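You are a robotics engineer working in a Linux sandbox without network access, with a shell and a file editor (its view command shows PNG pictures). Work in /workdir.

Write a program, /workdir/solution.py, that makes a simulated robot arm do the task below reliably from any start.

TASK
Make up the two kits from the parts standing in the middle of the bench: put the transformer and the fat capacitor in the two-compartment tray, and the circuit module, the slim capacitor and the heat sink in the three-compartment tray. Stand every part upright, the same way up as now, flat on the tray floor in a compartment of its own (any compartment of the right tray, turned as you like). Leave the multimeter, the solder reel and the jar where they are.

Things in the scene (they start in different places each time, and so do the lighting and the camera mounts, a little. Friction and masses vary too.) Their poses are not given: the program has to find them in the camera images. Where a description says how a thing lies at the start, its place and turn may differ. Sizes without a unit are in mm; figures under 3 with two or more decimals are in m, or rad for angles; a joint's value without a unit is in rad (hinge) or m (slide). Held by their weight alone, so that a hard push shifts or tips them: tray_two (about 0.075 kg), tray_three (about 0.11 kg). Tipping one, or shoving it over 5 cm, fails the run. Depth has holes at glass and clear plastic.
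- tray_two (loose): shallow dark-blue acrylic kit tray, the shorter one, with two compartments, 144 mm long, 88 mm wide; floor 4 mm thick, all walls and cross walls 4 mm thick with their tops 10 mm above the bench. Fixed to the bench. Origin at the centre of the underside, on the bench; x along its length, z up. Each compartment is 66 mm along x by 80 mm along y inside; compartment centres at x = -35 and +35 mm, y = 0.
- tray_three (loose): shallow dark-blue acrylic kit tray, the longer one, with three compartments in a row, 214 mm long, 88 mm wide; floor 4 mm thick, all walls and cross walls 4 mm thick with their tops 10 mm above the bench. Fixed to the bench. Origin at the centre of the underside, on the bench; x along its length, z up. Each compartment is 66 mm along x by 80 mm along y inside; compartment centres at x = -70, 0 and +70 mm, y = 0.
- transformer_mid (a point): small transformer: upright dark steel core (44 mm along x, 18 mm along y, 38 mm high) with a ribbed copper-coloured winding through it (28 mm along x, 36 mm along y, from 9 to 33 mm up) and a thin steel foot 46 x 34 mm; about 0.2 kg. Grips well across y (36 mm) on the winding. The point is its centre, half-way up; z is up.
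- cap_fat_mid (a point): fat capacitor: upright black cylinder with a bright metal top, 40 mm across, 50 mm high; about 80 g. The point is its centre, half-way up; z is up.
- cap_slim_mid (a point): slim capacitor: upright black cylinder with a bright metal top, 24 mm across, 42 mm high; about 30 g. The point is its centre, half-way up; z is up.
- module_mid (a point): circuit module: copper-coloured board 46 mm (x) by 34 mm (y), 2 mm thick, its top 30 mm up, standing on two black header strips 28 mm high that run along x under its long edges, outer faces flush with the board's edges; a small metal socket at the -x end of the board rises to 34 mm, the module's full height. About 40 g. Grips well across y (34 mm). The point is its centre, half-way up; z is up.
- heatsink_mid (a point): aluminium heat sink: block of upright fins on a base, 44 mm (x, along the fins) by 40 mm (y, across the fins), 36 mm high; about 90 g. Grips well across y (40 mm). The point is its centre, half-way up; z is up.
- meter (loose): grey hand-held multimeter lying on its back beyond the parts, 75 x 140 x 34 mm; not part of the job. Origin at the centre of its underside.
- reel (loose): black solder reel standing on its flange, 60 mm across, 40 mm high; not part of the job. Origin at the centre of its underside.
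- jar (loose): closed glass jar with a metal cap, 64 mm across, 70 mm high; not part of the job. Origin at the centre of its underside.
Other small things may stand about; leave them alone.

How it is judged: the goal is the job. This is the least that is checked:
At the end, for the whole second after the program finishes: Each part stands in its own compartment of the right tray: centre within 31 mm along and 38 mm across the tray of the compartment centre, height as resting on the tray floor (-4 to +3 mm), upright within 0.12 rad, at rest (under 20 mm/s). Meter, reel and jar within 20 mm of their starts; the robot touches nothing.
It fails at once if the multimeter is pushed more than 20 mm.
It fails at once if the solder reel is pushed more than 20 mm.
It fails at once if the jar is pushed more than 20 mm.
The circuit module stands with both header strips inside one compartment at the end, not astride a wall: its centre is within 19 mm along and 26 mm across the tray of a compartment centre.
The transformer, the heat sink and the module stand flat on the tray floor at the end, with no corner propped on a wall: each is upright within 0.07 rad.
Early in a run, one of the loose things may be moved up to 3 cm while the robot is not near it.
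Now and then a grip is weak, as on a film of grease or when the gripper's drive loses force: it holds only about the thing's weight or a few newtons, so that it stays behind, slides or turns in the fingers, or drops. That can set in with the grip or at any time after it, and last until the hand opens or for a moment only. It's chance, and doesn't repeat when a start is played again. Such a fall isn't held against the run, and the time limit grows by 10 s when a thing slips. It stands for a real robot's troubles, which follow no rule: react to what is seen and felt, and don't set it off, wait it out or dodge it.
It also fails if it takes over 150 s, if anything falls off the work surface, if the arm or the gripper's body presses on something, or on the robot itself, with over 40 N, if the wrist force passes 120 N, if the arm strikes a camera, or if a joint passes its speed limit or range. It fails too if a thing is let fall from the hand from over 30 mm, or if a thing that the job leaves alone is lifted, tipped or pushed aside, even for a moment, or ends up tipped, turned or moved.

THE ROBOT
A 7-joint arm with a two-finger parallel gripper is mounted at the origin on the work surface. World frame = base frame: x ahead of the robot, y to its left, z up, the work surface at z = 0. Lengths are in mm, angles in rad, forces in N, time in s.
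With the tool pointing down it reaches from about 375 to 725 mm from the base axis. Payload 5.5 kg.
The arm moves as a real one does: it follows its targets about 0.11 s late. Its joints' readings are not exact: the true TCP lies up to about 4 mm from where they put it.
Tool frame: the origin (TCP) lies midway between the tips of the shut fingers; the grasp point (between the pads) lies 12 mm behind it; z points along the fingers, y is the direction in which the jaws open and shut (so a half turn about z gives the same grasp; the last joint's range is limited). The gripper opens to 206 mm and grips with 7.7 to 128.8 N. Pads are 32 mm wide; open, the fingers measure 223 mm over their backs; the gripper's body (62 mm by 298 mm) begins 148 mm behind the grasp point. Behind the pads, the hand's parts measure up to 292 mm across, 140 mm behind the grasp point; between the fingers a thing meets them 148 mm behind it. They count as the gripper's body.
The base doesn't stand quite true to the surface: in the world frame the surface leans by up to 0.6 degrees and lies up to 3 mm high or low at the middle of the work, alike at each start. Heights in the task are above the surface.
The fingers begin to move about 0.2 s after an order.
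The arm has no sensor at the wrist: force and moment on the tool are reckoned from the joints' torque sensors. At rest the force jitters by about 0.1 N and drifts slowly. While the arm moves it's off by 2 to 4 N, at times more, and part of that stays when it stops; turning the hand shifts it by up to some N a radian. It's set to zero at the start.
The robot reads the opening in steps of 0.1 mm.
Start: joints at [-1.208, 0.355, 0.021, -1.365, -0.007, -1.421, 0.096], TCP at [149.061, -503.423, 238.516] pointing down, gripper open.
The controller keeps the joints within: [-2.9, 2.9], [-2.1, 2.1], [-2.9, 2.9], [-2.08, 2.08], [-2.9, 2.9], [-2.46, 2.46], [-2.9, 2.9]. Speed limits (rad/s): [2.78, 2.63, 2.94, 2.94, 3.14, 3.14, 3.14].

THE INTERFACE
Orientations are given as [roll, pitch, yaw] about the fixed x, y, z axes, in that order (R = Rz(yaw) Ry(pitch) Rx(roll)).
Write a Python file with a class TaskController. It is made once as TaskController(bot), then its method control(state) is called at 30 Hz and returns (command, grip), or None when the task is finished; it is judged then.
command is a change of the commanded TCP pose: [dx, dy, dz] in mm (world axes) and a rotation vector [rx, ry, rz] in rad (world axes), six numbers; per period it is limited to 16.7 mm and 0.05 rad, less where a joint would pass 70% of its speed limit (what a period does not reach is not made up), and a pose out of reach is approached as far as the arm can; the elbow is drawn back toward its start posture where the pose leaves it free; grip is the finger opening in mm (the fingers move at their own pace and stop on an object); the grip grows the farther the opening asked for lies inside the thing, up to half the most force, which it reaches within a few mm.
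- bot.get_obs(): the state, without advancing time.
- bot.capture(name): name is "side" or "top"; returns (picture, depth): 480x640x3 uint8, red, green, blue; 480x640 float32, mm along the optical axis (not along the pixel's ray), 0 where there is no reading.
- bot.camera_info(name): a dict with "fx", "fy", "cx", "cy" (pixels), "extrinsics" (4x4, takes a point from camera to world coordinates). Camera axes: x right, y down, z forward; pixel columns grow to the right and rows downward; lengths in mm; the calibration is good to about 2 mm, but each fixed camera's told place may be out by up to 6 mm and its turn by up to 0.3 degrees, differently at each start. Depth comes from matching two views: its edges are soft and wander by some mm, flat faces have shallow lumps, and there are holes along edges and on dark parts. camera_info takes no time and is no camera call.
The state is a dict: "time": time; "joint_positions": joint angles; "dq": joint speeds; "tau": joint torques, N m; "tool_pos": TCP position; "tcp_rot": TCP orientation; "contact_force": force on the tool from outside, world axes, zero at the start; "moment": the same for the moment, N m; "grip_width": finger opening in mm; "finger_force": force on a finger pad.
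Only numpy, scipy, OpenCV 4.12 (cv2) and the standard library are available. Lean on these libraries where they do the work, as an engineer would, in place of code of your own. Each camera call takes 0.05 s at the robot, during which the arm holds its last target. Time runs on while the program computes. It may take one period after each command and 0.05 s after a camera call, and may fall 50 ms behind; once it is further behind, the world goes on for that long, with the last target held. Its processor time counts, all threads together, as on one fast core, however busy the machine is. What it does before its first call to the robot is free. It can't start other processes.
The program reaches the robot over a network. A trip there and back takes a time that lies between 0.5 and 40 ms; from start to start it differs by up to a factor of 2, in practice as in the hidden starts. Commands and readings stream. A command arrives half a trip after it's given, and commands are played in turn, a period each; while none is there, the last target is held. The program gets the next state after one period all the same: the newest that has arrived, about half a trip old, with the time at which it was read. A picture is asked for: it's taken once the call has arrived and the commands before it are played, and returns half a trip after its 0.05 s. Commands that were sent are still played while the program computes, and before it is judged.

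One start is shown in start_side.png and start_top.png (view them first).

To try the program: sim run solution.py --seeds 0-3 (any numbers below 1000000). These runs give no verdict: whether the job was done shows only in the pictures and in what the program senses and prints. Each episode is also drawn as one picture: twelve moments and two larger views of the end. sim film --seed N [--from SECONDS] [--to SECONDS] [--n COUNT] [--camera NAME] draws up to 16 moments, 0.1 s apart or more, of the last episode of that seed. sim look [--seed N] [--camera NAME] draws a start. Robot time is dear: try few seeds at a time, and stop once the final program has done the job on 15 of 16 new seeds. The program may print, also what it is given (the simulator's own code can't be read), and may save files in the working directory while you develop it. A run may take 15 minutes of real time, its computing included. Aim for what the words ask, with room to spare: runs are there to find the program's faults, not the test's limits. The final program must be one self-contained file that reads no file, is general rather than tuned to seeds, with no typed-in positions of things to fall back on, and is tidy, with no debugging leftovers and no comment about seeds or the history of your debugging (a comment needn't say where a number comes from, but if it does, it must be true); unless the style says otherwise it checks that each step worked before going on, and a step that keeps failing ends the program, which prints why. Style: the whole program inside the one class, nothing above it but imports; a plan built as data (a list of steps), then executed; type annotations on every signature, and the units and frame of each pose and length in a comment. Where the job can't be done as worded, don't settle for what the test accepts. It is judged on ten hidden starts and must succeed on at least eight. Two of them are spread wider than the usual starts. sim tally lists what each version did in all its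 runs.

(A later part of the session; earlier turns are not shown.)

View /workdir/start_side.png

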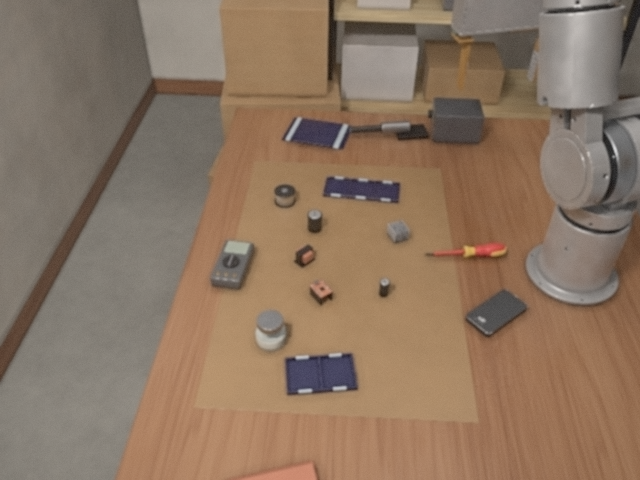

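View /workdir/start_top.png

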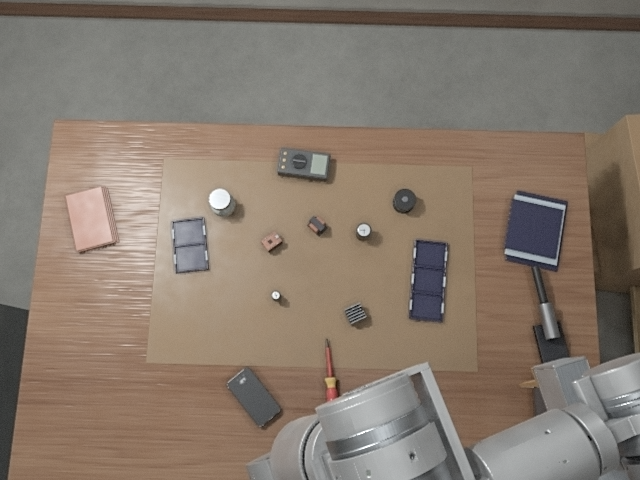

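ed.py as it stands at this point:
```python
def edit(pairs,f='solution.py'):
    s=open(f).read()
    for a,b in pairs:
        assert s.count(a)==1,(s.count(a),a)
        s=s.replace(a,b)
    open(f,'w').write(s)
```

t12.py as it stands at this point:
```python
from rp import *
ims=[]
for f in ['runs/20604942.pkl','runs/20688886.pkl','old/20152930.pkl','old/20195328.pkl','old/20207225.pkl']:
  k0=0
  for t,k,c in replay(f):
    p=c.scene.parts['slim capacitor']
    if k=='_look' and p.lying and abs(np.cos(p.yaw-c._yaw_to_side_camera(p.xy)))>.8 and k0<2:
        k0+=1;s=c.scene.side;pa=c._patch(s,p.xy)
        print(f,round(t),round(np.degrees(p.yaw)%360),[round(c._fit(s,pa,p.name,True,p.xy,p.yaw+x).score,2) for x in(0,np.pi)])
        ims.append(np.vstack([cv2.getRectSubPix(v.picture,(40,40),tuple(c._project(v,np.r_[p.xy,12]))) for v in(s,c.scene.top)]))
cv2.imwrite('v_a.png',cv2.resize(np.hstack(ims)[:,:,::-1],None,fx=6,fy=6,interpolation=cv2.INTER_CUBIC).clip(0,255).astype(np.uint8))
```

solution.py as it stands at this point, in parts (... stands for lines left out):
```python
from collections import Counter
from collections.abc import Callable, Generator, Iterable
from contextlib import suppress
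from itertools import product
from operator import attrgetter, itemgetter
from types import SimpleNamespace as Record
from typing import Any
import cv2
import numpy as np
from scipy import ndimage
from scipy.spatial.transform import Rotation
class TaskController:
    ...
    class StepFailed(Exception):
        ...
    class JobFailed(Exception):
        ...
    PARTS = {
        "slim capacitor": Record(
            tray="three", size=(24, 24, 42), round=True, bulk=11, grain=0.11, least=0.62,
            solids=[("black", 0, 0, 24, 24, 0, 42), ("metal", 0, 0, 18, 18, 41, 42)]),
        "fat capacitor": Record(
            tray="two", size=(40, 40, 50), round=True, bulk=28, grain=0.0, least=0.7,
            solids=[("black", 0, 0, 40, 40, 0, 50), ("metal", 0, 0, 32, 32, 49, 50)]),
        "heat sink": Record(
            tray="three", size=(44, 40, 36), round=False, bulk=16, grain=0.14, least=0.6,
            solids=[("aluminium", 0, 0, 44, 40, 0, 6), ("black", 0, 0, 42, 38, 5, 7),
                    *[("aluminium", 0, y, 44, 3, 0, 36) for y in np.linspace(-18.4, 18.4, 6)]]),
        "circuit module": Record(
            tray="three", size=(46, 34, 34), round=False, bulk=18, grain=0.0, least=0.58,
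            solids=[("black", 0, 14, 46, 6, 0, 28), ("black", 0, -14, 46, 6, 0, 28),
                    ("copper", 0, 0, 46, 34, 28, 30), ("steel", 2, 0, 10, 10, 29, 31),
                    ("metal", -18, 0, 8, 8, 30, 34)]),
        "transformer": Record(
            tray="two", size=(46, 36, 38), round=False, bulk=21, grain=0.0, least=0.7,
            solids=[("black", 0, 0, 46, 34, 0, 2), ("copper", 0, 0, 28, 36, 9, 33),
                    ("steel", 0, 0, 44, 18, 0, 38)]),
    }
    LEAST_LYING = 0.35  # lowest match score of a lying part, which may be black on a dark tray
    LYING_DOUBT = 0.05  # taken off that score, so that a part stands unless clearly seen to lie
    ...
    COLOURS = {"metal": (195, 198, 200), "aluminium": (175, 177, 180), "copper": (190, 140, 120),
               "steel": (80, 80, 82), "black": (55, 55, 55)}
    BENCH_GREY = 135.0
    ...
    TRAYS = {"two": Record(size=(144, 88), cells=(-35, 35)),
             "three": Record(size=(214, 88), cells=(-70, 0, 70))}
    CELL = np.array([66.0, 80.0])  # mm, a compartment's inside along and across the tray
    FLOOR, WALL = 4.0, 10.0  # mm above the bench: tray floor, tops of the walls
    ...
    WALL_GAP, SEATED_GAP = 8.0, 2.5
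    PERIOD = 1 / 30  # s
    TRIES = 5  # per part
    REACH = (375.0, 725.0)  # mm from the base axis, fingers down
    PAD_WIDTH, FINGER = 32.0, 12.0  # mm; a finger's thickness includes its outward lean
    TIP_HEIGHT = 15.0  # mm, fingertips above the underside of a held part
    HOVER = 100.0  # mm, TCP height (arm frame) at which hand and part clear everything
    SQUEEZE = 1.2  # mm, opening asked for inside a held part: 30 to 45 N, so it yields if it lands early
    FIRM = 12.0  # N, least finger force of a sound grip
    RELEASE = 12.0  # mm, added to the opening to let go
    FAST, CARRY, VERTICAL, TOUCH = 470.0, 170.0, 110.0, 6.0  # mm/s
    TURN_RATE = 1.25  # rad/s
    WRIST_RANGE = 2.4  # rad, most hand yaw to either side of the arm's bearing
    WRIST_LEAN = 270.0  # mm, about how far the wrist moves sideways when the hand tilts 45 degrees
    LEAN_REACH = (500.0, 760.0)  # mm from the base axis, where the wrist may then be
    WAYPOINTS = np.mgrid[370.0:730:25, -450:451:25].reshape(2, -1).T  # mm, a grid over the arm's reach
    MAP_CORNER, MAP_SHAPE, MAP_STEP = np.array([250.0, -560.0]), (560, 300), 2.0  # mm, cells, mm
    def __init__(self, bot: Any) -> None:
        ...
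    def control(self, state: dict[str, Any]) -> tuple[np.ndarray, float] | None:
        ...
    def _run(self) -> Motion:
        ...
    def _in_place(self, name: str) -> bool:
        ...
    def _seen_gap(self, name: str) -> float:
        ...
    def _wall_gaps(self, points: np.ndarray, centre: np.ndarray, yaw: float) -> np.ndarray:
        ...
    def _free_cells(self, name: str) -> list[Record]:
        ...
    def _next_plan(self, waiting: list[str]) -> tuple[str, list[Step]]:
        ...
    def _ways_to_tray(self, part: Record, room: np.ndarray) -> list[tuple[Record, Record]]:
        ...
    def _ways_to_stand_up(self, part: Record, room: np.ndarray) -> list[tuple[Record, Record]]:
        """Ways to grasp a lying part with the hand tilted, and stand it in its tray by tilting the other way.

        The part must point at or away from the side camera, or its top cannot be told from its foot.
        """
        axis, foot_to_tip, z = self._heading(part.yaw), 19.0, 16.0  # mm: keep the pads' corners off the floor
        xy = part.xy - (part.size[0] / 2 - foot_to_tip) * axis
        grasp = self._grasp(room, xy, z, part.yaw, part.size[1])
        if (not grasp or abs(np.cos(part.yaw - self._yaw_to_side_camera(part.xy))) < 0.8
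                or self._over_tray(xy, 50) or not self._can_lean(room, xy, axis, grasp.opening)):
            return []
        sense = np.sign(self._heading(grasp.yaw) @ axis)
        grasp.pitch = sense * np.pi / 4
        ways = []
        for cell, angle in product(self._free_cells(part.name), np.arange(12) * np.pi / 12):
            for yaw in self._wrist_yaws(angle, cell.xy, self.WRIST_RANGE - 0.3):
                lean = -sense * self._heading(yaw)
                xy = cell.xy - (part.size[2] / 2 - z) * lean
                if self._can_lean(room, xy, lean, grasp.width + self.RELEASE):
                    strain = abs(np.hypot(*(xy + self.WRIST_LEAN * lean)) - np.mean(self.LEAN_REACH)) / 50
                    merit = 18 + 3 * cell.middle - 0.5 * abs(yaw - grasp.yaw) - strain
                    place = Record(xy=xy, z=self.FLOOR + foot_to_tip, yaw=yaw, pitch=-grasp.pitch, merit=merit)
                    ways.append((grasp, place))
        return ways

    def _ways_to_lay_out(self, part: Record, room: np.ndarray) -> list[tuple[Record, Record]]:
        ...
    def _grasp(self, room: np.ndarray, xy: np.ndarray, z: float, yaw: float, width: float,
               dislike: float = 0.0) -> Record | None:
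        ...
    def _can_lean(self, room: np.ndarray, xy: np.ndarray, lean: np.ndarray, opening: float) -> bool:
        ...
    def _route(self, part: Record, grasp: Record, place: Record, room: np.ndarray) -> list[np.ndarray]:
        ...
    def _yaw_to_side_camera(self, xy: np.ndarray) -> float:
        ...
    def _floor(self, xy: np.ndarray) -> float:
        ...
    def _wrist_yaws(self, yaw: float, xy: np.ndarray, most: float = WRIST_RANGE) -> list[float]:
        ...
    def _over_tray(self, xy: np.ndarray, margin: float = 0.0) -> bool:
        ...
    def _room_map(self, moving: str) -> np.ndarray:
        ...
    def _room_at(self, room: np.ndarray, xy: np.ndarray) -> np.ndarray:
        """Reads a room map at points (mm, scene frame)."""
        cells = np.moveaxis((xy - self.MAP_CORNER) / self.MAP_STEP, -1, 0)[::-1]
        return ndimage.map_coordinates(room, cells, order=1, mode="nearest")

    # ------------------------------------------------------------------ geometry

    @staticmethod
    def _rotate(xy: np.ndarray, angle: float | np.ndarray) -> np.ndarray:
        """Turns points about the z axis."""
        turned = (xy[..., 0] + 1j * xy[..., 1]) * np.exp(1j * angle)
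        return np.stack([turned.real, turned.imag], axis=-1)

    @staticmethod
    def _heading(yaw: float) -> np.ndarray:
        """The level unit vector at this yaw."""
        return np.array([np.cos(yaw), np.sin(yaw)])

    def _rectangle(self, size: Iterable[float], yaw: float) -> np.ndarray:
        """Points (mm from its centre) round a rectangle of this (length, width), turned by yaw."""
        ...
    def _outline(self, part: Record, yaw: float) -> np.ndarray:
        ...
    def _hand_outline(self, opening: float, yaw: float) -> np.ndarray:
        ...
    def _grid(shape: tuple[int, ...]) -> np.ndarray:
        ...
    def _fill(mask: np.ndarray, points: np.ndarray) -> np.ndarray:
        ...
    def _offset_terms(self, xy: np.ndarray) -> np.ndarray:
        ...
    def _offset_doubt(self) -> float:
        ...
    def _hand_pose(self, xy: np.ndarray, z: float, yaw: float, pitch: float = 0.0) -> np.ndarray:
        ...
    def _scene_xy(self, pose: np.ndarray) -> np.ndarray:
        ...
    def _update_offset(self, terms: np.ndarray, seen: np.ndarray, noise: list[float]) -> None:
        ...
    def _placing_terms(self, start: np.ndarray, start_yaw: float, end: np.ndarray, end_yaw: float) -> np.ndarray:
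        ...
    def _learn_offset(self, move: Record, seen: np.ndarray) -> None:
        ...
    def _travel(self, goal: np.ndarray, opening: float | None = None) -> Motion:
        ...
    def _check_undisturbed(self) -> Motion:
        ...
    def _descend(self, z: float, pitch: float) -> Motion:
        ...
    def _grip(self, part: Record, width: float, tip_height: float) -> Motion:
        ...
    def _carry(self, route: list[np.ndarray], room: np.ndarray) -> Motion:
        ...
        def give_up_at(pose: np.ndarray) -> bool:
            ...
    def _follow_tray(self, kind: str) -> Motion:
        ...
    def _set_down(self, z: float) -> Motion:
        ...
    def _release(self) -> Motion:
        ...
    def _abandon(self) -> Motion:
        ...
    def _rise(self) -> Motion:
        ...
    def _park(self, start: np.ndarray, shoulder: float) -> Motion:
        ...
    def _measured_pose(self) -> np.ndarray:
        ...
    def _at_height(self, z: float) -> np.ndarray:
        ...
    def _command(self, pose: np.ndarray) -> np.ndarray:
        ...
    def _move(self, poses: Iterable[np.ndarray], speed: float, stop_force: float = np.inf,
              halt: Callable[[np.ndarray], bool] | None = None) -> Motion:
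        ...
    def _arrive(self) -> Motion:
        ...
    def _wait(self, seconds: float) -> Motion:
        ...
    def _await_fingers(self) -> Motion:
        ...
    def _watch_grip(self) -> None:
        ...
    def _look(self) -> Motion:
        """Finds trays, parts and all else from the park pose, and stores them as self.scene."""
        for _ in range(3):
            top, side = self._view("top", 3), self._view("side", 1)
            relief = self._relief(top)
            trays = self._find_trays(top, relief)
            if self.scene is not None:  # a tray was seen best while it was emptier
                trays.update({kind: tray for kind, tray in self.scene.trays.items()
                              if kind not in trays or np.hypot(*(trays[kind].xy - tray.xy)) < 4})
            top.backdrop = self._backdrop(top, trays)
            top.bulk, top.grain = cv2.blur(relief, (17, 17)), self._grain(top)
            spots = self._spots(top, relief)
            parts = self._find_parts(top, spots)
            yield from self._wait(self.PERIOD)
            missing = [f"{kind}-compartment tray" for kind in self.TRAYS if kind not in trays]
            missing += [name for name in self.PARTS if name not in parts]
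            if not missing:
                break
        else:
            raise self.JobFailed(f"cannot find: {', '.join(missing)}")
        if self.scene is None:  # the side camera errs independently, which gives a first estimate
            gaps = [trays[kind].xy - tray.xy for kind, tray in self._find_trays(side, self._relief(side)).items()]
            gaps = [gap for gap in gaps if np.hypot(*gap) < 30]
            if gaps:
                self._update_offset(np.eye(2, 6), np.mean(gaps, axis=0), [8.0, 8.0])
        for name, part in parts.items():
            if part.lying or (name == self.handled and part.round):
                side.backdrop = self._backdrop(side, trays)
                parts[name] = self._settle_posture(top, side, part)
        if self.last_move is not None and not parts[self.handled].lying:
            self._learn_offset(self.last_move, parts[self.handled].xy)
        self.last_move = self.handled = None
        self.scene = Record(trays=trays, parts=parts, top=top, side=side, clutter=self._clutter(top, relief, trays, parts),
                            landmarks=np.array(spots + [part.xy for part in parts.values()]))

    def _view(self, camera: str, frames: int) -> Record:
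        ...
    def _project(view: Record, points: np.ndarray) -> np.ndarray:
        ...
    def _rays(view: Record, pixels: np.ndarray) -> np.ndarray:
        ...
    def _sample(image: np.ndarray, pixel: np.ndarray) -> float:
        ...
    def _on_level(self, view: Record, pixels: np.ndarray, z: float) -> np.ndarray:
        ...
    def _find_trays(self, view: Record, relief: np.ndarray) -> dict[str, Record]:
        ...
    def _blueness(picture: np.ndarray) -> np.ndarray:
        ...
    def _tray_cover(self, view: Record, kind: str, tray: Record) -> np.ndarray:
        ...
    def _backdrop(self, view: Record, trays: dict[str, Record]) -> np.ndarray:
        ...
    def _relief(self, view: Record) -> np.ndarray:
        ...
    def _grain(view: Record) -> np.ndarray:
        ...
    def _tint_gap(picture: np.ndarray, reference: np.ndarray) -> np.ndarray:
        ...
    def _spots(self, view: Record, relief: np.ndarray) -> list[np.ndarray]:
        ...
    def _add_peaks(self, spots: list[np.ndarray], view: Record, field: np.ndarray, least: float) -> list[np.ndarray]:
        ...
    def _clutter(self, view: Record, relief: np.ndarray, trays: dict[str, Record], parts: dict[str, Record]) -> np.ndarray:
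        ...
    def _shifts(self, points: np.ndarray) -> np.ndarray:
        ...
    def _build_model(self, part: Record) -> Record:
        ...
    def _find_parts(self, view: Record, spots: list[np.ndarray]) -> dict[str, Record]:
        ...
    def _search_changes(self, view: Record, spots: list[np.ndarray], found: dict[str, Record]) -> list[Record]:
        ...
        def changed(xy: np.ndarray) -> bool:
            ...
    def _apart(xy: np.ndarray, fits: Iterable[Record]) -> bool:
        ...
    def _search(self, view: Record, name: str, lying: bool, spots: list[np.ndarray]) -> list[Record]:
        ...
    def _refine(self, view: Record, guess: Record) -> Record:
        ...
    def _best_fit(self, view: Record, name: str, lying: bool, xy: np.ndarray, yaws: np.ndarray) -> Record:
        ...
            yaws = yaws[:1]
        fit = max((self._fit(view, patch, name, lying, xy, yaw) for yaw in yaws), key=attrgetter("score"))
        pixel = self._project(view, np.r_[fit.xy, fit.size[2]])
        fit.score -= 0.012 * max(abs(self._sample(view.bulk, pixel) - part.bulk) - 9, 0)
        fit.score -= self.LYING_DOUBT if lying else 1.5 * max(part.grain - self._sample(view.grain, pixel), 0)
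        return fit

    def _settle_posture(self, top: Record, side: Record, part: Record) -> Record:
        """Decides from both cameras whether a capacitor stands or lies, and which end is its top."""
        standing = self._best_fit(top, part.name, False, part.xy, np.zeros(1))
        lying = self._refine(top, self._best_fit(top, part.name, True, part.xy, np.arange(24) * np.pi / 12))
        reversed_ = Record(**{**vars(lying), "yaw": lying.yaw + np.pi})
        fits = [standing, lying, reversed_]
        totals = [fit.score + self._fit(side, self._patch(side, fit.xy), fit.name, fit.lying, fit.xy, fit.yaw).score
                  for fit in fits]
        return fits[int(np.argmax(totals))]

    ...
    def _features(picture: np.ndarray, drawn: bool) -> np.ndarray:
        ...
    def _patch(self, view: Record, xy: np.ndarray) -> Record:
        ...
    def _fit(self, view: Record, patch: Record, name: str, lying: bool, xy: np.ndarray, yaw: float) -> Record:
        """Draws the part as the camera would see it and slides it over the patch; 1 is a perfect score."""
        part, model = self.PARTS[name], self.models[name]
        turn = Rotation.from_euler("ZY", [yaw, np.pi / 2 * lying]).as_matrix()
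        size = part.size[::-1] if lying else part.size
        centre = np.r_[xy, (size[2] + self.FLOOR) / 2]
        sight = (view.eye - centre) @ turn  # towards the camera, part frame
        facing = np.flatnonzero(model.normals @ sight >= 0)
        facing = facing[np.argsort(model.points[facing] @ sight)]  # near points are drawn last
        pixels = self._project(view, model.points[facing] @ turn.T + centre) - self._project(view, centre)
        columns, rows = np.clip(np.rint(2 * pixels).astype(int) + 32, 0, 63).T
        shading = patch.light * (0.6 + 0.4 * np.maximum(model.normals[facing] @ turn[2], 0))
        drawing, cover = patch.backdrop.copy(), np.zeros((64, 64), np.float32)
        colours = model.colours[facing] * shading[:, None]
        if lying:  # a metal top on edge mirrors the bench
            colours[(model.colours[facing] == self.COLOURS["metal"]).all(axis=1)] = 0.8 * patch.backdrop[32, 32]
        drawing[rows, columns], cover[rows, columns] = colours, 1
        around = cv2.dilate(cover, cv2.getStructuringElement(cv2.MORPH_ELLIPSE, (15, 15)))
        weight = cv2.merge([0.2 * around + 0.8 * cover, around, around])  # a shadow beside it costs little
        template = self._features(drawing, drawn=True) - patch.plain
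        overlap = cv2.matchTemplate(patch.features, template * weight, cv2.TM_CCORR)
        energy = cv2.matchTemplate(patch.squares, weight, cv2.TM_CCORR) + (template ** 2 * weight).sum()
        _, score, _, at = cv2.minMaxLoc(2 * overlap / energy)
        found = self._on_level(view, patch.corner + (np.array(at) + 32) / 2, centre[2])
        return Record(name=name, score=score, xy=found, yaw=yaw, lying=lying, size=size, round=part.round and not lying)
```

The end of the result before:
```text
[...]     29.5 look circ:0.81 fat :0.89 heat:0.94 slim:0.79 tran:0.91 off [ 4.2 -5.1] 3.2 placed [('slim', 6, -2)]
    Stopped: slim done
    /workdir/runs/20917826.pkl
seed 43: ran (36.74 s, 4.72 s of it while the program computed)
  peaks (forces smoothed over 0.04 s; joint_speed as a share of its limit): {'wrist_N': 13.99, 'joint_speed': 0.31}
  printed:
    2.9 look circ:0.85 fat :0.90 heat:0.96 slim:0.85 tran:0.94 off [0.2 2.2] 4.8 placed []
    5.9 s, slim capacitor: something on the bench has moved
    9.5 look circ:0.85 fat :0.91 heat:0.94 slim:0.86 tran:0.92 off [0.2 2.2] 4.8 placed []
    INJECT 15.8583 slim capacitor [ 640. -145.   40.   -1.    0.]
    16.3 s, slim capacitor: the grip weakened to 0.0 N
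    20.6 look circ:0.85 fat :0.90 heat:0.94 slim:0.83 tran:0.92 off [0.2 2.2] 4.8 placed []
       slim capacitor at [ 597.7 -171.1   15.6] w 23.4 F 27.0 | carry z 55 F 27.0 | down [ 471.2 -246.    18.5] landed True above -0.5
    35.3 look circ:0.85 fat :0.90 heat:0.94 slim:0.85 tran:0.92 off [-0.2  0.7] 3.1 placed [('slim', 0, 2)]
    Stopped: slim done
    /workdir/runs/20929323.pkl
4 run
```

```bash
cd /workdir; python3 - <<'E'
from ed import edit
def section(start,end,new):
    s=open('solution.py').read();a=s.index(start);b=s.index(end,a) if end else len(s)
    open('solution.py','w').write(s[:a]+new+s[b:])
section("    def _settle_posture","    @staticmethod\n    def _features",'''    def _settle_posture(self, top: Record, side: Record, part: Record, parts: Iterable[Record]) -> Record:
        """Decides from both cameras whether a capacitor stands or lies, and which end is its top."""
        def from_side(fit: Record) -> Record:
            return self._fit(side, self._patch(side, fit.xy), fit.name, fit.lying, fit.xy, fit.yaw)

        standing = self._best_fit(top, part.name, False, part.xy, np.zeros(1))
        lying = self._refine(top, self._best_fit(top, part.name, True, part.xy, np.arange(24) * np.pi / 12))
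        if self._heading(lying.yaw) @ (side.eye[:2] - lying.xy) > 0:
            lying.yaw += np.pi
        if standing.score + from_side(standing).score > lying.score + from_side(lying).score:
            return standing
        # The end facing the side camera is black if it is the foot; the metal top mirrors the bench.
        between_cameras = np.median([from_side(other).xy - other.xy for other in parts if not other.lying], axis=0)
        end = lying.xy + between_cameras - lying.size[0] / 2 * self._heading(lying.yaw)
        pixel = self._project(side, np.r_[end, lying.size[2] / 2])
        brightness = cv2.getRectSubPix(side.picture, (3, 3), tuple(pixel)).mean() / self.BENCH_GREY
        lying.ratio = brightness / self._sample(side.light, pixel)
        if brightness > 0.58 * self._sample(side.light, pixel):
            lying.yaw += np.pi
        return lying

''')
edit([('self._settle_posture(top, side, part)','self._settle_posture(top, side, part, parts.values())'),
('''        colours = model.colours[facing] * shading[:, None]
        if lying:  # a metal top on edge mirrors the bench
            colours[(model.colours[facing] == self.COLOURS["metal"]).all(axis=1)] = 0.8 * patch.backdrop[32, 32]
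        drawing[rows, columns], cover[rows, columns] = colours, 1
''','''        drawing[rows, columns], cover[rows, columns] = model.colours[facing] * shading[:, None], 1
''')])
s=open('t12.py').read()
s=s.replace("['runs/20604942.pkl','runs/20688886.pkl'","['runs/20954358.pkl','old/19716527.pkl','old/20604942.pkl','old/20688886.pkl'").replace("[round(c._fit(s,pa,p.name,True,p.xy,p.yaw+x).score,2) for x in(0,np.pi)]","round(p.ratio,2)").replace(">.8 and",">.7 and")
open('t12.py','w').write(s)
E
python3 t12.py
```

View /workdir/v_a.png

```text
runs/20954358.pkl 13 231 0.43
runs/20954358.pkl 28 267 0.37
old/19716527.pkl 12 228 0.36
old/20604942.pkl 27 87 0.61
old/20688886.pkl 40 276 0.19
old/20688886.pkl 54 276 0.16
old/20688886.pkl 141.5833 FAIL cannot find: circuit module
old/20152930.pkl 13 243 0.31
old/20195328.pkl 14 228 0.54
old/20195328.pkl 24 255 0.42
old/20207225.pkl 99 270 0.21
old/20207225.pkl 112 273 0.19
```

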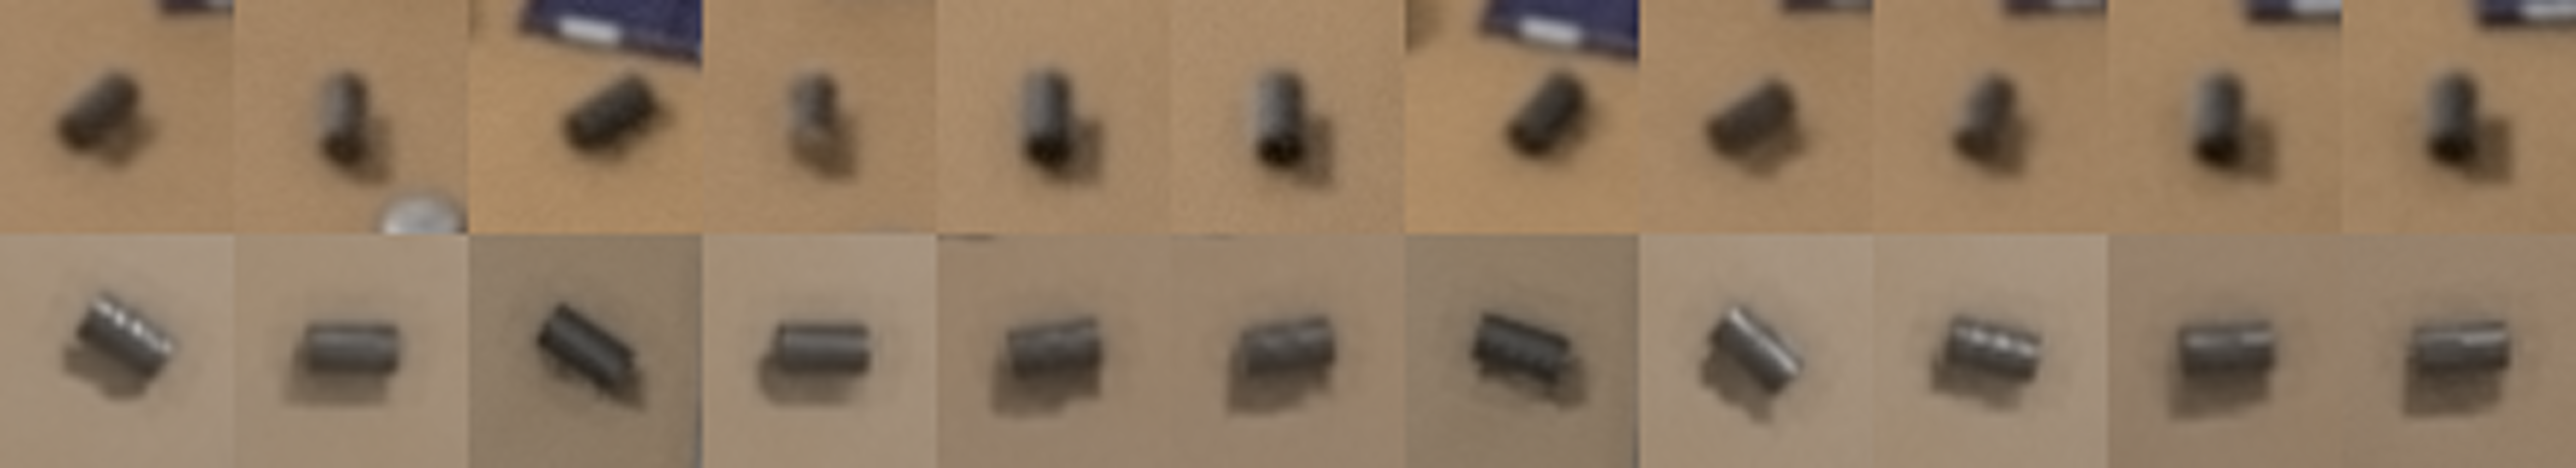

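```bash
cd /workdir; sed -i "s/k0<2/k0<3/; s/for f in \[.*\]:/for f in ['runs\/20954358.pkl']:/" t12.py; python3 t12.py; python3 - <<'E'
from ed import edit
edit([('''        lying.ratio = brightness / self._sample(side.light, pixel)
''',''),('> 0.58 * self._sample','> 0.51 * self._sample'),('(part.xy))) < 0.8','(part.xy))) < 0.87')])
E
awk 'length>120{print FILENAME": "FNR": "length}' solution.py; cat solution.py
```

```text
runs/20954358.pkl 13 231 0.43
runs/20954358.pkl 28 267 0.37
runs/20954358.pkl 46 87 0.66
solution.py: 157: 123
solution.py: 278: 123
solution.py: 645: 121
solution.py: 683: 123
solution.py: 747: 126
solution.py: 803: 123
solution.py: 813: 131
solution.py: 870: 123
from collections import Counter
from collections.abc import Callable, Generator, Iterable
from contextlib import suppress
from itertools import product
from operator import attrgetter, itemgetter
from types import SimpleNamespace as Record
from typing import Any

import cv2
import numpy as np
from scipy import ndimage
from scipy.spatial.transform import Rotation


class TaskController:
    """Makes up the two kits: look, plan one transfer as a list of steps, run it, look again.

    Units are mm, rad, N and s throughout; pixels are (column, row). Two frames are used:
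      arm frame   - the world frame as the joint readings give it; every motion is in it.
      scene frame - the world frame as a camera's told pose gives it; all that is seen is in it.
    They differ by up to a centimetre, so the offset is learnt from each part set down.
    A hand pose is [x, y, z, yaw, pitch] of the TCP in the arm frame. At pitch 0 the fingers
    point down; the pads lie along the yaw direction and the jaws move at right angles to it.
    """

    Motion = Generator[np.ndarray, None, Any]  # yields one command per period
    Step = tuple[Callable[..., Motion], dict[str, Any]]  # an action and its arguments

    class StepFailed(Exception):
        """A step did not work; the job goes on from a fresh look."""

    class JobFailed(Exception):
        """There is no point in going on."""

    # Parts, in order of preference. size: (x, y, z) in mm, part frame. solids: (colour, centre x,
    # centre y, length, width, bottom, top) in mm from the centre of the underside. As the top
    # camera sees them - bulk: mean height in mm of a 45 mm square round the part; grain: least
    # fine contrast of its top; least: the lowest match score at which it counts as seen.
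    PARTS = {
        "slim capacitor": Record(
            tray="three", size=(24, 24, 42), round=True, bulk=11, grain=0.11, least=0.62,
            solids=[("black", 0, 0, 24, 24, 0, 42), ("metal", 0, 0, 18, 18, 41, 42)]),
        "fat capacitor": Record(
            tray="two", size=(40, 40, 50), round=True, bulk=28, grain=0.0, least=0.7,
            solids=[("black", 0, 0, 40, 40, 0, 50), ("metal", 0, 0, 32, 32, 49, 50)]),
        "heat sink": Record(
            tray="three", size=(44, 40, 36), round=False, bulk=16, grain=0.14, least=0.6,
            solids=[("aluminium", 0, 0, 44, 40, 0, 6), ("black", 0, 0, 42, 38, 5, 7),
                    *[("aluminium", 0, y, 44, 3, 0, 36) for y in np.linspace(-18.4, 18.4, 6)]]),
        "circuit module": Record(
            tray="three", size=(46, 34, 34), round=False, bulk=18, grain=0.0, least=0.58,
            solids=[("black", 0, 14, 46, 6, 0, 28), ("black", 0, -14, 46, 6, 0, 28),
                    ("copper", 0, 0, 46, 34, 28, 30), ("steel", 2, 0, 10, 10, 29, 31),
                    ("metal", -18, 0, 8, 8, 30, 34)]),
        "transformer": Record(
            tray="two", size=(46, 36, 38), round=False, bulk=21, grain=0.0, least=0.7,
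            solids=[("black", 0, 0, 46, 34, 0, 2), ("copper", 0, 0, 28, 36, 9, 33),
                    ("steel", 0, 0, 44, 18, 0, 38)]),
    }
    LEAST_LYING = 0.35  # lowest match score of a lying part, which may be black on a dark tray
    LYING_DOUBT = 0.05  # taken off that score, so that a part stands unless clearly seen to lie
    # RGB of the materials under a light in which the bench has the grey level BENCH_GREY.
    COLOURS = {"metal": (195, 198, 200), "aluminium": (175, 177, 180), "copper": (190, 140, 120),
               "steel": (80, 80, 82), "black": (55, 55, 55)}
    BENCH_GREY = 135.0
    # Trays: outer (length, width) and the compartment centres along x, mm, tray frame.
    TRAYS = {"two": Record(size=(144, 88), cells=(-35, 35)),
             "three": Record(size=(214, 88), cells=(-70, 0, 70))}
    CELL = np.array([66.0, 80.0])  # mm, a compartment's inside along and across the tray
    FLOOR, WALL = 4.0, 10.0  # mm above the bench: tray floor, tops of the walls
    # Least seen gap to the walls, mm. A part propped on a wall leans away from it and can seem
    # 7 mm clear, so the smaller gap holds only for one that was felt to land at floor level.
    WALL_GAP, SEATED_GAP = 8.0, 2.5

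    PERIOD = 1 / 30  # s
    TRIES = 5  # per part
    REACH = (375.0, 725.0)  # mm from the base axis, fingers down
    PAD_WIDTH, FINGER = 32.0, 12.0  # mm; a finger's thickness includes its outward lean
    TIP_HEIGHT = 15.0  # mm, fingertips above the underside of a held part
    HOVER = 100.0  # mm, TCP height (arm frame) at which hand and part clear everything
    SQUEEZE = 1.2  # mm, opening asked for inside a held part: 30 to 45 N, so it yields if it lands early
    FIRM = 12.0  # N, least finger force of a sound grip
    RELEASE = 12.0  # mm, added to the opening to let go
    FAST, CARRY, VERTICAL, TOUCH = 470.0, 170.0, 110.0, 6.0  # mm/s
    TURN_RATE = 1.25  # rad/s
    WRIST_RANGE = 2.4  # rad, most hand yaw to either side of the arm's bearing
    WRIST_LEAN = 270.0  # mm, about how far the wrist moves sideways when the hand tilts 45 degrees
    LEAN_REACH = (500.0, 760.0)  # mm from the base axis, where the wrist may then be
    WAYPOINTS = np.mgrid[370.0:730:25, -450:451:25].reshape(2, -1).T  # mm, a grid over the arm's reach
    MAP_CORNER, MAP_SHAPE, MAP_STEP = np.array([250.0, -560.0]), (560, 300), 2.0  # mm, cells, mm

    def __init__(self, bot: Any) -> None:
        self.models = {name: self._build_model(part) for name, part in self.PARTS.items()}
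        self.bot = bot
        self.job = self._run()
        self.state: dict[str, Any] = {}
        self.target = np.zeros(5)  # commanded hand pose
        self.opening = 0.0  # mm, commanded
        self.held: Record | None = None  # the grip in progress
        self.last_move: Record | None = None  # a finished transfer, yet to be looked at
        self.handled: str | None = None  # the part touched since the last look
        self.seated: set[str] = set()  # parts last felt to land at the level that was due
        self.scene: Record | None = None
        self.alarmed = False  # whether the last plan was dropped because something had moved
        # Scene frame minus arm frame: (x, y) in mm and its four slopes in mm per mm.
        self.offset = np.zeros(6)
        self.offset_cov = np.diag([6.0, 6.0, 0.005, 0.005, 0.005, 0.005]) ** 2

    def control(self, state: dict[str, Any]) -> tuple[np.ndarray, float] | None:
        self.state = state
        try:
            return next(self.job), self.opening
        except StopIteration:
            gaps = ", ".join(f"{name} {self._seen_gap(name):.0f}" for name in self.PARTS)
            print(f"Both kits are made up. Gaps to the walls, mm: {gaps}.")
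        except (self.JobFailed, self.StepFailed) as reason:
            print(f"Stopped: {reason}")
        return None

    # ------------------------------------------------------------------ the job

    def _run(self) -> Motion:
        """Looks, then executes the next plan, until every part is seen in its place."""
        self.target = self._measured_pose()
        self.opening = float(self.state["grip_width"])
        start, shoulder = self.target.copy(), self.state["joint_positions"][0]
        tries: Counter[str] = Counter()
        trouble = "it was not seen in its place afterwards"
        while True:
            yield from self._look()
            waiting = [name for name in self.PARTS if not self._in_place(name)]
            if not waiting:
                return
            name, plan = self._next_plan(waiting)
            tries[name] += 1
            if tries[name] > self.TRIES:
                raise self.JobFailed(f"{self.TRIES} tries at the {name} failed, last because {trouble}")
            try:
                for action, arguments in plan:
                    yield from action(**arguments)
            except self.StepFailed as reason:
                trouble = str(reason)
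                print(f"{self.state['time']:.1f} s, {name}: {trouble}")
                yield from self._abandon()
            yield from self._rise()
            yield from self._park(start, shoulder)

    def _in_place(self, name: str) -> bool:
        """Whether the part was seen upright, clear of the walls, in a compartment of its own."""
        least = self.SEATED_GAP if name in self.seated else self.WALL_GAP
        return not self.scene.parts[name].lying and self._seen_gap(name) >= least

    def _seen_gap(self, name: str) -> float:
        """Least gap in mm from a part to the walls of the free compartment that holds it; negative if none does."""
        part = self.scene.parts[name]
        outline = part.xy + self._outline(part, part.yaw)
        return max((self._wall_gaps(outline, cell.xy, cell.yaw).min() for cell in self._free_cells(name)), default=-np.inf)

    def _wall_gaps(self, points: np.ndarray, centre: np.ndarray, yaw: float) -> np.ndarray:
        """Gaps in mm, along and across the tray, from points (scene frame) to a compartment's walls."""
        return self.CELL / 2 - abs(self._rotate(points - centre, -yaw)).max(axis=0)

    def _free_cells(self, name: str) -> list[Record]:
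        """The compartments (xy, yaw in the scene frame) of a part's tray that no other part is in."""
        kind = self.PARTS[name].tray
        tray = self.scene.trays[kind]
        cells = [Record(xy=tray.xy + self._rotate(np.array([x, 0.0]), tray.yaw), yaw=tray.yaw, middle=x == 0)
                 for x in self.TRAYS[kind].cells]
        others = np.array([part.xy for other, part in self.scene.parts.items() if other != name])
        return [cell for cell in cells
                if not (abs(self._rotate(others - cell.xy, -cell.yaw)) < self.CELL / 2 + 4).all(axis=1).any()]

    # ------------------------------------------------------------------ planning

    def _next_plan(self, waiting: list[str]) -> tuple[str, list[Step]]:
        """Chooses the part with room enough around it and lists the steps of its transfer."""
        options = []
        for rank, name in enumerate(waiting):
            part, room = self.scene.parts[name], self._room_map(name)
            if part.lying:
                ways = self._ways_to_stand_up(part, room) or self._ways_to_lay_out(part, room)
            else:
                ways = self._ways_to_tray(part, room)
            options += [(grasp.merit + place.merit - 0.7 * rank, part, grasp, place, room) for grasp, place in ways]
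        if not options:
            raise self.JobFailed(f"no room to move: {', '.join(waiting)}")
        _, part, grasp, place, room = max(options, key=itemgetter(0))
        hover = self._hand_pose(grasp.xy, self.HOVER, grasp.yaw)
        plan = [
            (self._travel, dict(goal=hover, opening=grasp.opening)),
            (self._check_undisturbed, {}),
            (self._descend, dict(z=grasp.z, pitch=grasp.pitch)),
            (self._grip, dict(part=part, width=grasp.width, tip_height=grasp.z - self._floor(part.xy))),
            (self._carry, dict(route=self._route(part, grasp, place, room), room=room)),
            (self._follow_tray, dict(kind=self.PARTS[part.name].tray)),
            (self._set_down, dict(z=place.z)),
            (self._release, {}),
        ]
        return part.name, plan

    # A grasp or a place holds the TCP's xy and z (mm, scene frame), the hand's yaw and pitch, and a
    # merit, which is roughly the room to spare in mm. A way is a (grasp, place) pair.

    def _ways_to_tray(self, part: Record, room: np.ndarray) -> list[tuple[Record, Record]]:
        """Ways to set an upright part square in the middle of a free compartment."""
        z = self._floor(part.xy) + self.TIP_HEIGHT
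        if part.round:
            grasps = [self._grasp(room, part.xy, z, yaw, part.size[1]) for yaw in np.arange(18) * np.pi / 18]
        else:
            grasps = [self._grasp(room, part.xy, z, part.yaw, part.size[1]),
                      self._grasp(room, part.xy, z, part.yaw + np.pi / 2, part.size[0], dislike=6.0)]
        ways = []
        for grasp, cell, quarters in product(filter(None, grasps), self._free_cells(part.name), range(2)):
            for yaw in self._wrist_yaws(cell.yaw + quarters * np.pi / 2, cell.xy):
                outline = cell.xy + self._outline(part, part.yaw + yaw - grasp.yaw)
                hand = cell.xy + self._hand_outline(grasp.width + self.RELEASE, yaw)
                to_things = self._room_at(room, np.vstack([hand, outline])).min()
                terms = self._placing_terms(part.xy, grasp.yaw, cell.xy, yaw)
                doubts = np.sqrt(np.diag(terms @ self.offset_cov @ terms.T))  # mm, along pads and jaws
                to_walls = (self._wall_gaps(outline, cell.xy, cell.yaw) - 2 * np.roll(doubts, quarters)).min()
                merit = min(to_walls, 2 * to_things, 10) - 0.5 * abs(yaw - grasp.yaw)
                merit += 0.4 * min(doubts[0], 6) * (to_walls > 10)  # where it is safe, learn the most
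                merit += 3 * (cell.middle == (part.name == "slim capacitor"))  # leaves most room for fingers
                if to_things > 1:
                    place = Record(xy=cell.xy, z=self.FLOOR + self.TIP_HEIGHT, yaw=yaw, pitch=0.0, merit=merit)
                    ways.append((grasp, place))
        return ways

    def _ways_to_stand_up(self, part: Record, room: np.ndarray) -> list[tuple[Record, Record]]:
        """Ways to grasp a lying part with the hand tilted, and stand it in its tray by tilting the other way.

        The part must point at or away from the side camera, or its top cannot be told from its foot.
        """
        axis, foot_to_tip, z = self._heading(part.yaw), 19.0, 16.0  # mm: keep the pads' corners off the floor
        xy = part.xy - (part.size[0] / 2 - foot_to_tip) * axis
        grasp = self._grasp(room, xy, z, part.yaw, part.size[1])
        if (not grasp or abs(np.cos(part.yaw - self._yaw_to_side_camera(part.xy))) < 0.87
                or self._over_tray(xy, 50) or not self._can_lean(room, xy, axis, grasp.opening)):
            return []
        sense = np.sign(self._heading(grasp.yaw) @ axis)
        grasp.pitch = sense * np.pi / 4
        ways = []
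        for cell, angle in product(self._free_cells(part.name), np.arange(12) * np.pi / 12):
            for yaw in self._wrist_yaws(angle, cell.xy, self.WRIST_RANGE - 0.3):
                lean = -sense * self._heading(yaw)
                xy = cell.xy - (part.size[2] / 2 - z) * lean
                if self._can_lean(room, xy, lean, grasp.width + self.RELEASE):
                    strain = abs(np.hypot(*(xy + self.WRIST_LEAN * lean)) - np.mean(self.LEAN_REACH)) / 50
                    merit = 18 + 3 * cell.middle - 0.5 * abs(yaw - grasp.yaw) - strain
                    place = Record(xy=xy, z=self.FLOOR + foot_to_tip, yaw=yaw, pitch=-grasp.pitch, merit=merit)
< truncated lines 262-778 >
...(15, 9):  # mm
            flat = abs(sample[:, 2] - terms @ plane) < band
            plane = np.linalg.lstsq(terms[flat], sample[flat, 2], rcond=None)[0]
        height = np.where(near, z - plane[0] * x - plane[1] * y - plane[2], 0).astype(np.float32)
        return cv2.GaussianBlur(height, (0, 0), 2) / (cv2.GaussianBlur(near.astype(np.float32), (0, 0), 2) + 1e-3)

    @staticmethod
    def _grain(view: Record) -> np.ndarray:
        """Local contrast at the scale of the heat sink's fins, as a share of the brightness."""
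        grey = np.log(view.picture.mean(axis=2) + 10)
        fine = grey - cv2.GaussianBlur(grey, (0, 0), 1.2)
        return np.sqrt(cv2.GaussianBlur(fine ** 2, (0, 0), 2.0))

    @staticmethod
    def _tint_gap(picture: np.ndarray, reference: np.ndarray) -> np.ndarray:
        """How far each pixel's hue is from the reference's; shadows hardly count."""
        hues = [image / (image.mean(axis=2, keepdims=True) + 10) for image in (picture, reference)]
        gap = hues[0] - hues[1]
        return np.linalg.norm(gap - gap.mean(axis=2, keepdims=True), axis=2)

    def _spots(self, view: Record, relief: np.ndarray) -> list[np.ndarray]:
        """Places (mm, scene frame) within reach where height or colour suggests a small thing."""
        local = cv2.medianBlur(view.picture.astype(np.uint8), 29).astype(np.float32)
        odd = self._tint_gap(view.picture, local) * (view.picture[..., 2] - view.picture[..., 1] < 12)
        return self._add_peaks(self._add_peaks([], view, relief, 14), view, cv2.GaussianBlur(odd, (0, 0), 3.5), 0.04)

    def _add_peaks(self, spots: list[np.ndarray], view: Record, field: np.ndarray, least: float) -> list[np.ndarray]:
        """Adds to the spots (mm, scene frame) those peaks of an image that are within reach and off the arm."""
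        off_arm = cv2.dilate(view.heights, np.ones((25, 25), np.uint8)) < self.HOVER + 30
        peaks = (field == cv2.dilate(field, np.ones((15, 15), np.uint8))) & (field > least) & off_arm
        for xy in self._on_level(view, np.argwhere(peaks)[:, ::-1], 30.0):
            within = xy[0] > self.MAP_CORNER[0] + 50 and self.REACH[0] - 35 < np.hypot(*xy) < self.REACH[1] + 80
            if within and all(np.hypot(*(xy - other)) > 12 for other in spots):
                spots.append(xy)
        return spots

    def _clutter(self, view: Record, relief: np.ndarray, trays: dict[str, Record], parts: dict[str, Record]) -> np.ndarray:
        """Map (scene frame) of the bench covered by things that are neither tray nor part."""
        known = np.zeros(view.depth.shape, np.uint8)
        for kind, tray in trays.items():
            known |= self._tray_cover(view, kind, tray)
        for part in parts.values():
            outline = part.xy + self._outline(part, part.yaw)
            prism = np.vstack([np.insert(outline, 2, z, axis=1) for z in (0, part.size[2])])
            self._fill(known, self._project(view, prism))
        beyond = cv2.distanceTransform(1 - known, cv2.DIST_L2, 5)  # pixels
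        odd = (self._tint_gap(view.picture, view.backdrop) > 0.13) | (view.picture.mean(axis=2) < 0.4 * view.backdrop.mean(axis=2))
        things = ((odd & (beyond > 2.5)) | ((relief > 22) & (beyond > 6))).astype(np.uint8)
        things = cv2.morphologyEx(things, cv2.MORPH_OPEN, np.ones((3, 3), np.uint8))
        grid = self.MAP_CORNER + self.MAP_STEP * self._grid(self.MAP_SHAPE)
        pixels = self._project(view, np.insert(grid, 2, 0, axis=-1)).astype(np.float32)
        return cv2.remap(things, pixels, None, cv2.INTER_NEAREST)

    def _shifts(self, points: np.ndarray) -> np.ndarray:
        """The (x, y) shifts in mm of those landmarks (scene frame) that moved since the last look.

        Moved means a good match at a new place where there was none before, so neither a
        landmark that the arm now hides nor a plain edge counts.
        """
        shifts = []
        for before in (self.scene.top, self.scene.side):
            now = self._view(before.camera, 1)
            for pixel in self._project(before, np.insert(points, 2, 15, axis=1)).round():
                patch = cv2.getRectSubPix(before.picture, (23, 23), tuple(pixel))
                old, new = (cv2.matchTemplate(cv2.getRectSubPix(view.picture, (55, 55), tuple(pixel)), patch,
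                                              cv2.TM_CCOEFF_NORMED) for view in (before, now))
                _, best, _, at = cv2.minMaxLoc(new)
                if best > max(0.88, new[15:18, 15:18].max() + 0.05, old[at[::-1]] + 0.15):
                    ends = self._on_level(before, np.array([pixel, pixel + at - 16]), 15.0)
                    shifts.append(ends[1] - ends[0])
        return np.array(shifts)

    # ------------------------------------------------------------------ finding parts by drawing them

    def _build_model(self, part: Record) -> Record:
        """A part's surface as coloured points 1 mm apart, about its centre in the part frame."""
        x, y, z = np.mgrid[-26:26, -26:26, -2:53] + 0.5
        paint = np.zeros(x.shape + (3,), np.float32)
        for colour, middle_x, middle_y, length, width, bottom, top in part.solids:
            extent = (np.hypot if part.round else np.maximum)(abs(x - middle_x) / length, abs(y - middle_y) / width)
            paint[(extent <= 0.5) & (z > bottom) & (z < top)] = self.COLOURS[colour]
        solid = paint.any(axis=-1)
        skin = solid & ~ndimage.binary_erosion(solid)
        normals = -np.stack(np.gradient(solid.astype(float)), axis=-1)[skin]
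        normals /= np.linalg.norm(normals, axis=1, keepdims=True) + 1e-6
        points = np.stack([x, y, z - part.size[2] / 2], axis=-1)[skin] - 0.5 * normals
        return Record(points=points, normals=normals, colours=paint[skin])

    # A seen part holds its name, match score, xy (mm, scene frame) and yaw, its size in mm along that
    # yaw, across it and up, and whether it is lying. A lying part's yaw is where its top points.

    def _find_parts(self, view: Record, spots: list[np.ndarray]) -> dict[str, Record]:
        """The parts: where they were last seen or set down, or else at whichever spots fit them best."""
        parts: dict[str, Record] = {}
        if self.scene is None:
            fits = [fit for name in self.PARTS for fit in self._search(view, name, False, spots)]
        else:
            for name, before in self.scene.parts.items():
                fit = self._refine(view, before)
                if name != self.handled and fit.score >= before.score - 0.06:
                    parts[name] = fit
            if move := self.last_move:
                yaw = move.part.yaw + move.released[3] - move.gripped[3]
                fit = self._refine(view, Record(name=self.handled, lying=False, xy=self._scene_xy(move.released), yaw=yaw))
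                if fit.score >= self.PARTS[fit.name].least + 0.05:
                    parts[fit.name] = fit
            fits = self._search_changes(view, spots, parts)
        for fit in sorted(fits, key=attrgetter("score"), reverse=True):
            if fit.name not in parts and self._apart(fit.xy, parts.values()):
                fit = self._refine(view, fit)
                if fit.score >= (self.LEAST_LYING if fit.lying else self.PARTS[fit.name].least):
                    parts[fit.name] = fit
        return parts

    def _search_changes(self, view: Record, spots: list[np.ndarray], found: dict[str, Record]) -> list[Record]:
        """Fits of the parts not yet found: each is where it was, or where the picture has since changed."""
        change = cv2.GaussianBlur(abs(view.picture - self.scene.top.picture).mean(axis=2), (0, 0), 3)
        change -= cv2.medianBlur(change.astype(np.uint8), 41)  # shifting shadows are broad

        def changed(xy: np.ndarray) -> bool:
            return self._sample(change, self._project(view, np.r_[xy, 25.0])) > 5

        spots = self._add_peaks(list(filter(changed, spots)), view, change, 5.0)
        spots = [xy for xy in spots if self._apart(xy, found.values())]
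        fits = []
        for name, before in self.scene.parts.items():
            if name not in found:
                postures = (False, True) if self.PARTS[name].round else (False,)  # only capacitors are slender
                fits += [fit for lying in postures for fit in self._search(view, name, lying, spots + [before.xy])
                         if changed(fit.xy) or np.hypot(*(fit.xy - before.xy)) < 10]
        return fits

    @staticmethod
    def _apart(xy: np.ndarray, fits: Iterable[Record]) -> bool:
        """Whether a place (mm) is too far from all these fits to be the same thing."""
        return all(np.hypot(*(xy - fit.xy)) > 24 for fit in fits)

    def _search(self, view: Record, name: str, lying: bool, spots: list[np.ndarray]) -> list[Record]:
        """The best few fits of a part in one posture, over all spots and all turns."""
        rough = [self._best_fit(view, name, lying, xy, np.arange(3) * np.pi / 3) for xy in spots]
        kept: list[Record] = []
        for fit in sorted(rough, key=attrgetter("score"), reverse=True):
            if len(kept) < 3 and self._apart(fit.xy, kept):
                kept.append(fit)
        return [self._best_fit(view, name, lying, fit.xy, np.arange(24) * np.pi / 12) for fit in kept]

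    def _refine(self, view: Record, guess: Record) -> Record:
        """The best fit close to an earlier one."""
        return self._best_fit(view, guess.name, guess.lying, guess.xy, guess.yaw + np.radians(np.arange(-9, 10, 3)))

    def _best_fit(self, view: Record, name: str, lying: bool, xy: np.ndarray, yaws: np.ndarray) -> Record:
        """The best fit in the top view within 20 mm of xy (scene frame), marked down for wrong height or grain."""
        part, patch = self.PARTS[name], self._patch(view, xy)
        if part.round and not lying:
            yaws = yaws[:1]
        fit = max((self._fit(view, patch, name, lying, xy, yaw) for yaw in yaws), key=attrgetter("score"))
        pixel = self._project(view, np.r_[fit.xy, fit.size[2]])
        fit.score -= 0.012 * max(abs(self._sample(view.bulk, pixel) - part.bulk) - 9, 0)
        fit.score -= self.LYING_DOUBT if lying else 1.5 * max(part.grain - self._sample(view.grain, pixel), 0)
        return fit

    def _settle_posture(self, top: Record, side: Record, part: Record, parts: Iterable[Record]) -> Record:
        """Decides from both cameras whether a capacitor stands or lies, and which end is its top."""
        def from_side(fit: Record) -> Record:
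            return self._fit(side, self._patch(side, fit.xy), fit.name, fit.lying, fit.xy, fit.yaw)

        standing = self._best_fit(top, part.name, False, part.xy, np.zeros(1))
        lying = self._refine(top, self._best_fit(top, part.name, True, part.xy, np.arange(24) * np.pi / 12))
        if self._heading(lying.yaw) @ (side.eye[:2] - lying.xy) > 0:
            lying.yaw += np.pi
        if standing.score + from_side(standing).score > lying.score + from_side(lying).score:
            return standing
        # The end facing the side camera is black if it is the foot; the metal top mirrors the bench.
        between_cameras = np.median([from_side(other).xy - other.xy for other in parts if not other.lying], axis=0)
        end = lying.xy + between_cameras - lying.size[0] / 2 * self._heading(lying.yaw)
        pixel = self._project(side, np.r_[end, lying.size[2] / 2])
        brightness = cv2.getRectSubPix(side.picture, (3, 3), tuple(pixel)).mean() / self.BENCH_GREY
        if brightness > 0.51 * self._sample(side.light, pixel):
            lying.yaw += np.pi
        return lying

    @staticmethod
    def _features(picture: np.ndarray, drawn: bool) -> np.ndarray:
        """Log brightness and two hues of a doubled picture; a drawn one gets the camera's blur."""
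        red, green, blue = cv2.split(picture)
        grey = (red + green + blue) / 3 + 10
        soft = cv2.GaussianBlur(grey, (15, 15), 2.8)
        red, blue = red - green, blue - green
        if drawn:
            red, blue = cv2.GaussianBlur(red, (15, 15), 2.8), cv2.GaussianBlur(blue, (15, 15), 2.8)
            grey = cv2.GaussianBlur(grey, (5, 5), 1.1)
        return cv2.merge([np.log(grey), 4 * red / soft, 3 * blue / soft])

    def _patch(self, view: Record, xy: np.ndarray) -> Record:
        """What differs from the backdrop round xy (mm, scene frame), at twice the picture's scale."""
        middle = self._project(view, np.r_[xy, 22.0]).round()
        picture, backdrop = (
            cv2.resize(cv2.getRectSubPix(image, (48, 48), tuple(middle - 0.5)), None, fx=2, fy=2,
                       interpolation=cv2.INTER_CUBIC).clip(0) for image in (view.picture, view.backdrop))
        plain = self._features(backdrop, drawn=True)
        features = self._features(picture, drawn=False) - plain
        return Record(corner=middle - 24.25, features=features, squares=features ** 2,
                      backdrop=backdrop[16:80, 16:80], plain=plain[16:80, 16:80],
                      light=self._sample(view.light, middle))

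    def _fit(self, view: Record, patch: Record, name: str, lying: bool, xy: np.ndarray, yaw: float) -> Record:
        """Draws the part as the camera would see it and slides it over the patch; 1 is a perfect score."""
        part, model = self.PARTS[name], self.models[name]
        turn = Rotation.from_euler("ZY", [yaw, np.pi / 2 * lying]).as_matrix()
        size = part.size[::-1] if lying else part.size
        centre = np.r_[xy, (size[2] + self.FLOOR) / 2]
        sight = (view.eye - centre) @ turn  # towards the camera, part frame
        facing = np.flatnonzero(model.normals @ sight >= 0)
        facing = facing[np.argsort(model.points[facing] @ sight)]  # near points are drawn last
        pixels = self._project(view, model.points[facing] @ turn.T + centre) - self._project(view, centre)
        columns, rows = np.clip(np.rint(2 * pixels).astype(int) + 32, 0, 63).T
        shading = patch.light * (0.6 + 0.4 * np.maximum(model.normals[facing] @ turn[2], 0))
        drawing, cover = patch.backdrop.copy(), np.zeros((64, 64), np.float32)
        drawing[rows, columns], cover[rows, columns] = model.colours[facing] * shading[:, None], 1
        around = cv2.dilate(cover, cv2.getStructuringElement(cv2.MORPH_ELLIPSE, (15, 15)))
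        weight = cv2.merge([0.2 * around + 0.8 * cover, around, around])  # a shadow beside it costs little
        template = self._features(drawing, drawn=True) - patch.plain
        overlap = cv2.matchTemplate(patch.features, template * weight, cv2.TM_CCORR)
        energy = cv2.matchTemplate(patch.squares, weight, cv2.TM_CCORR) + (template ** 2 * weight).sum()
        _, score, _, at = cv2.minMaxLoc(2 * overlap / energy)
        found = self._on_level(view, patch.corner + (np.array(at) + 32) / 2, centre[2])
        return Record(name=name, score=score, xy=found, yaw=yaw, lying=lying, size=size, round=part.round and not lying)
```

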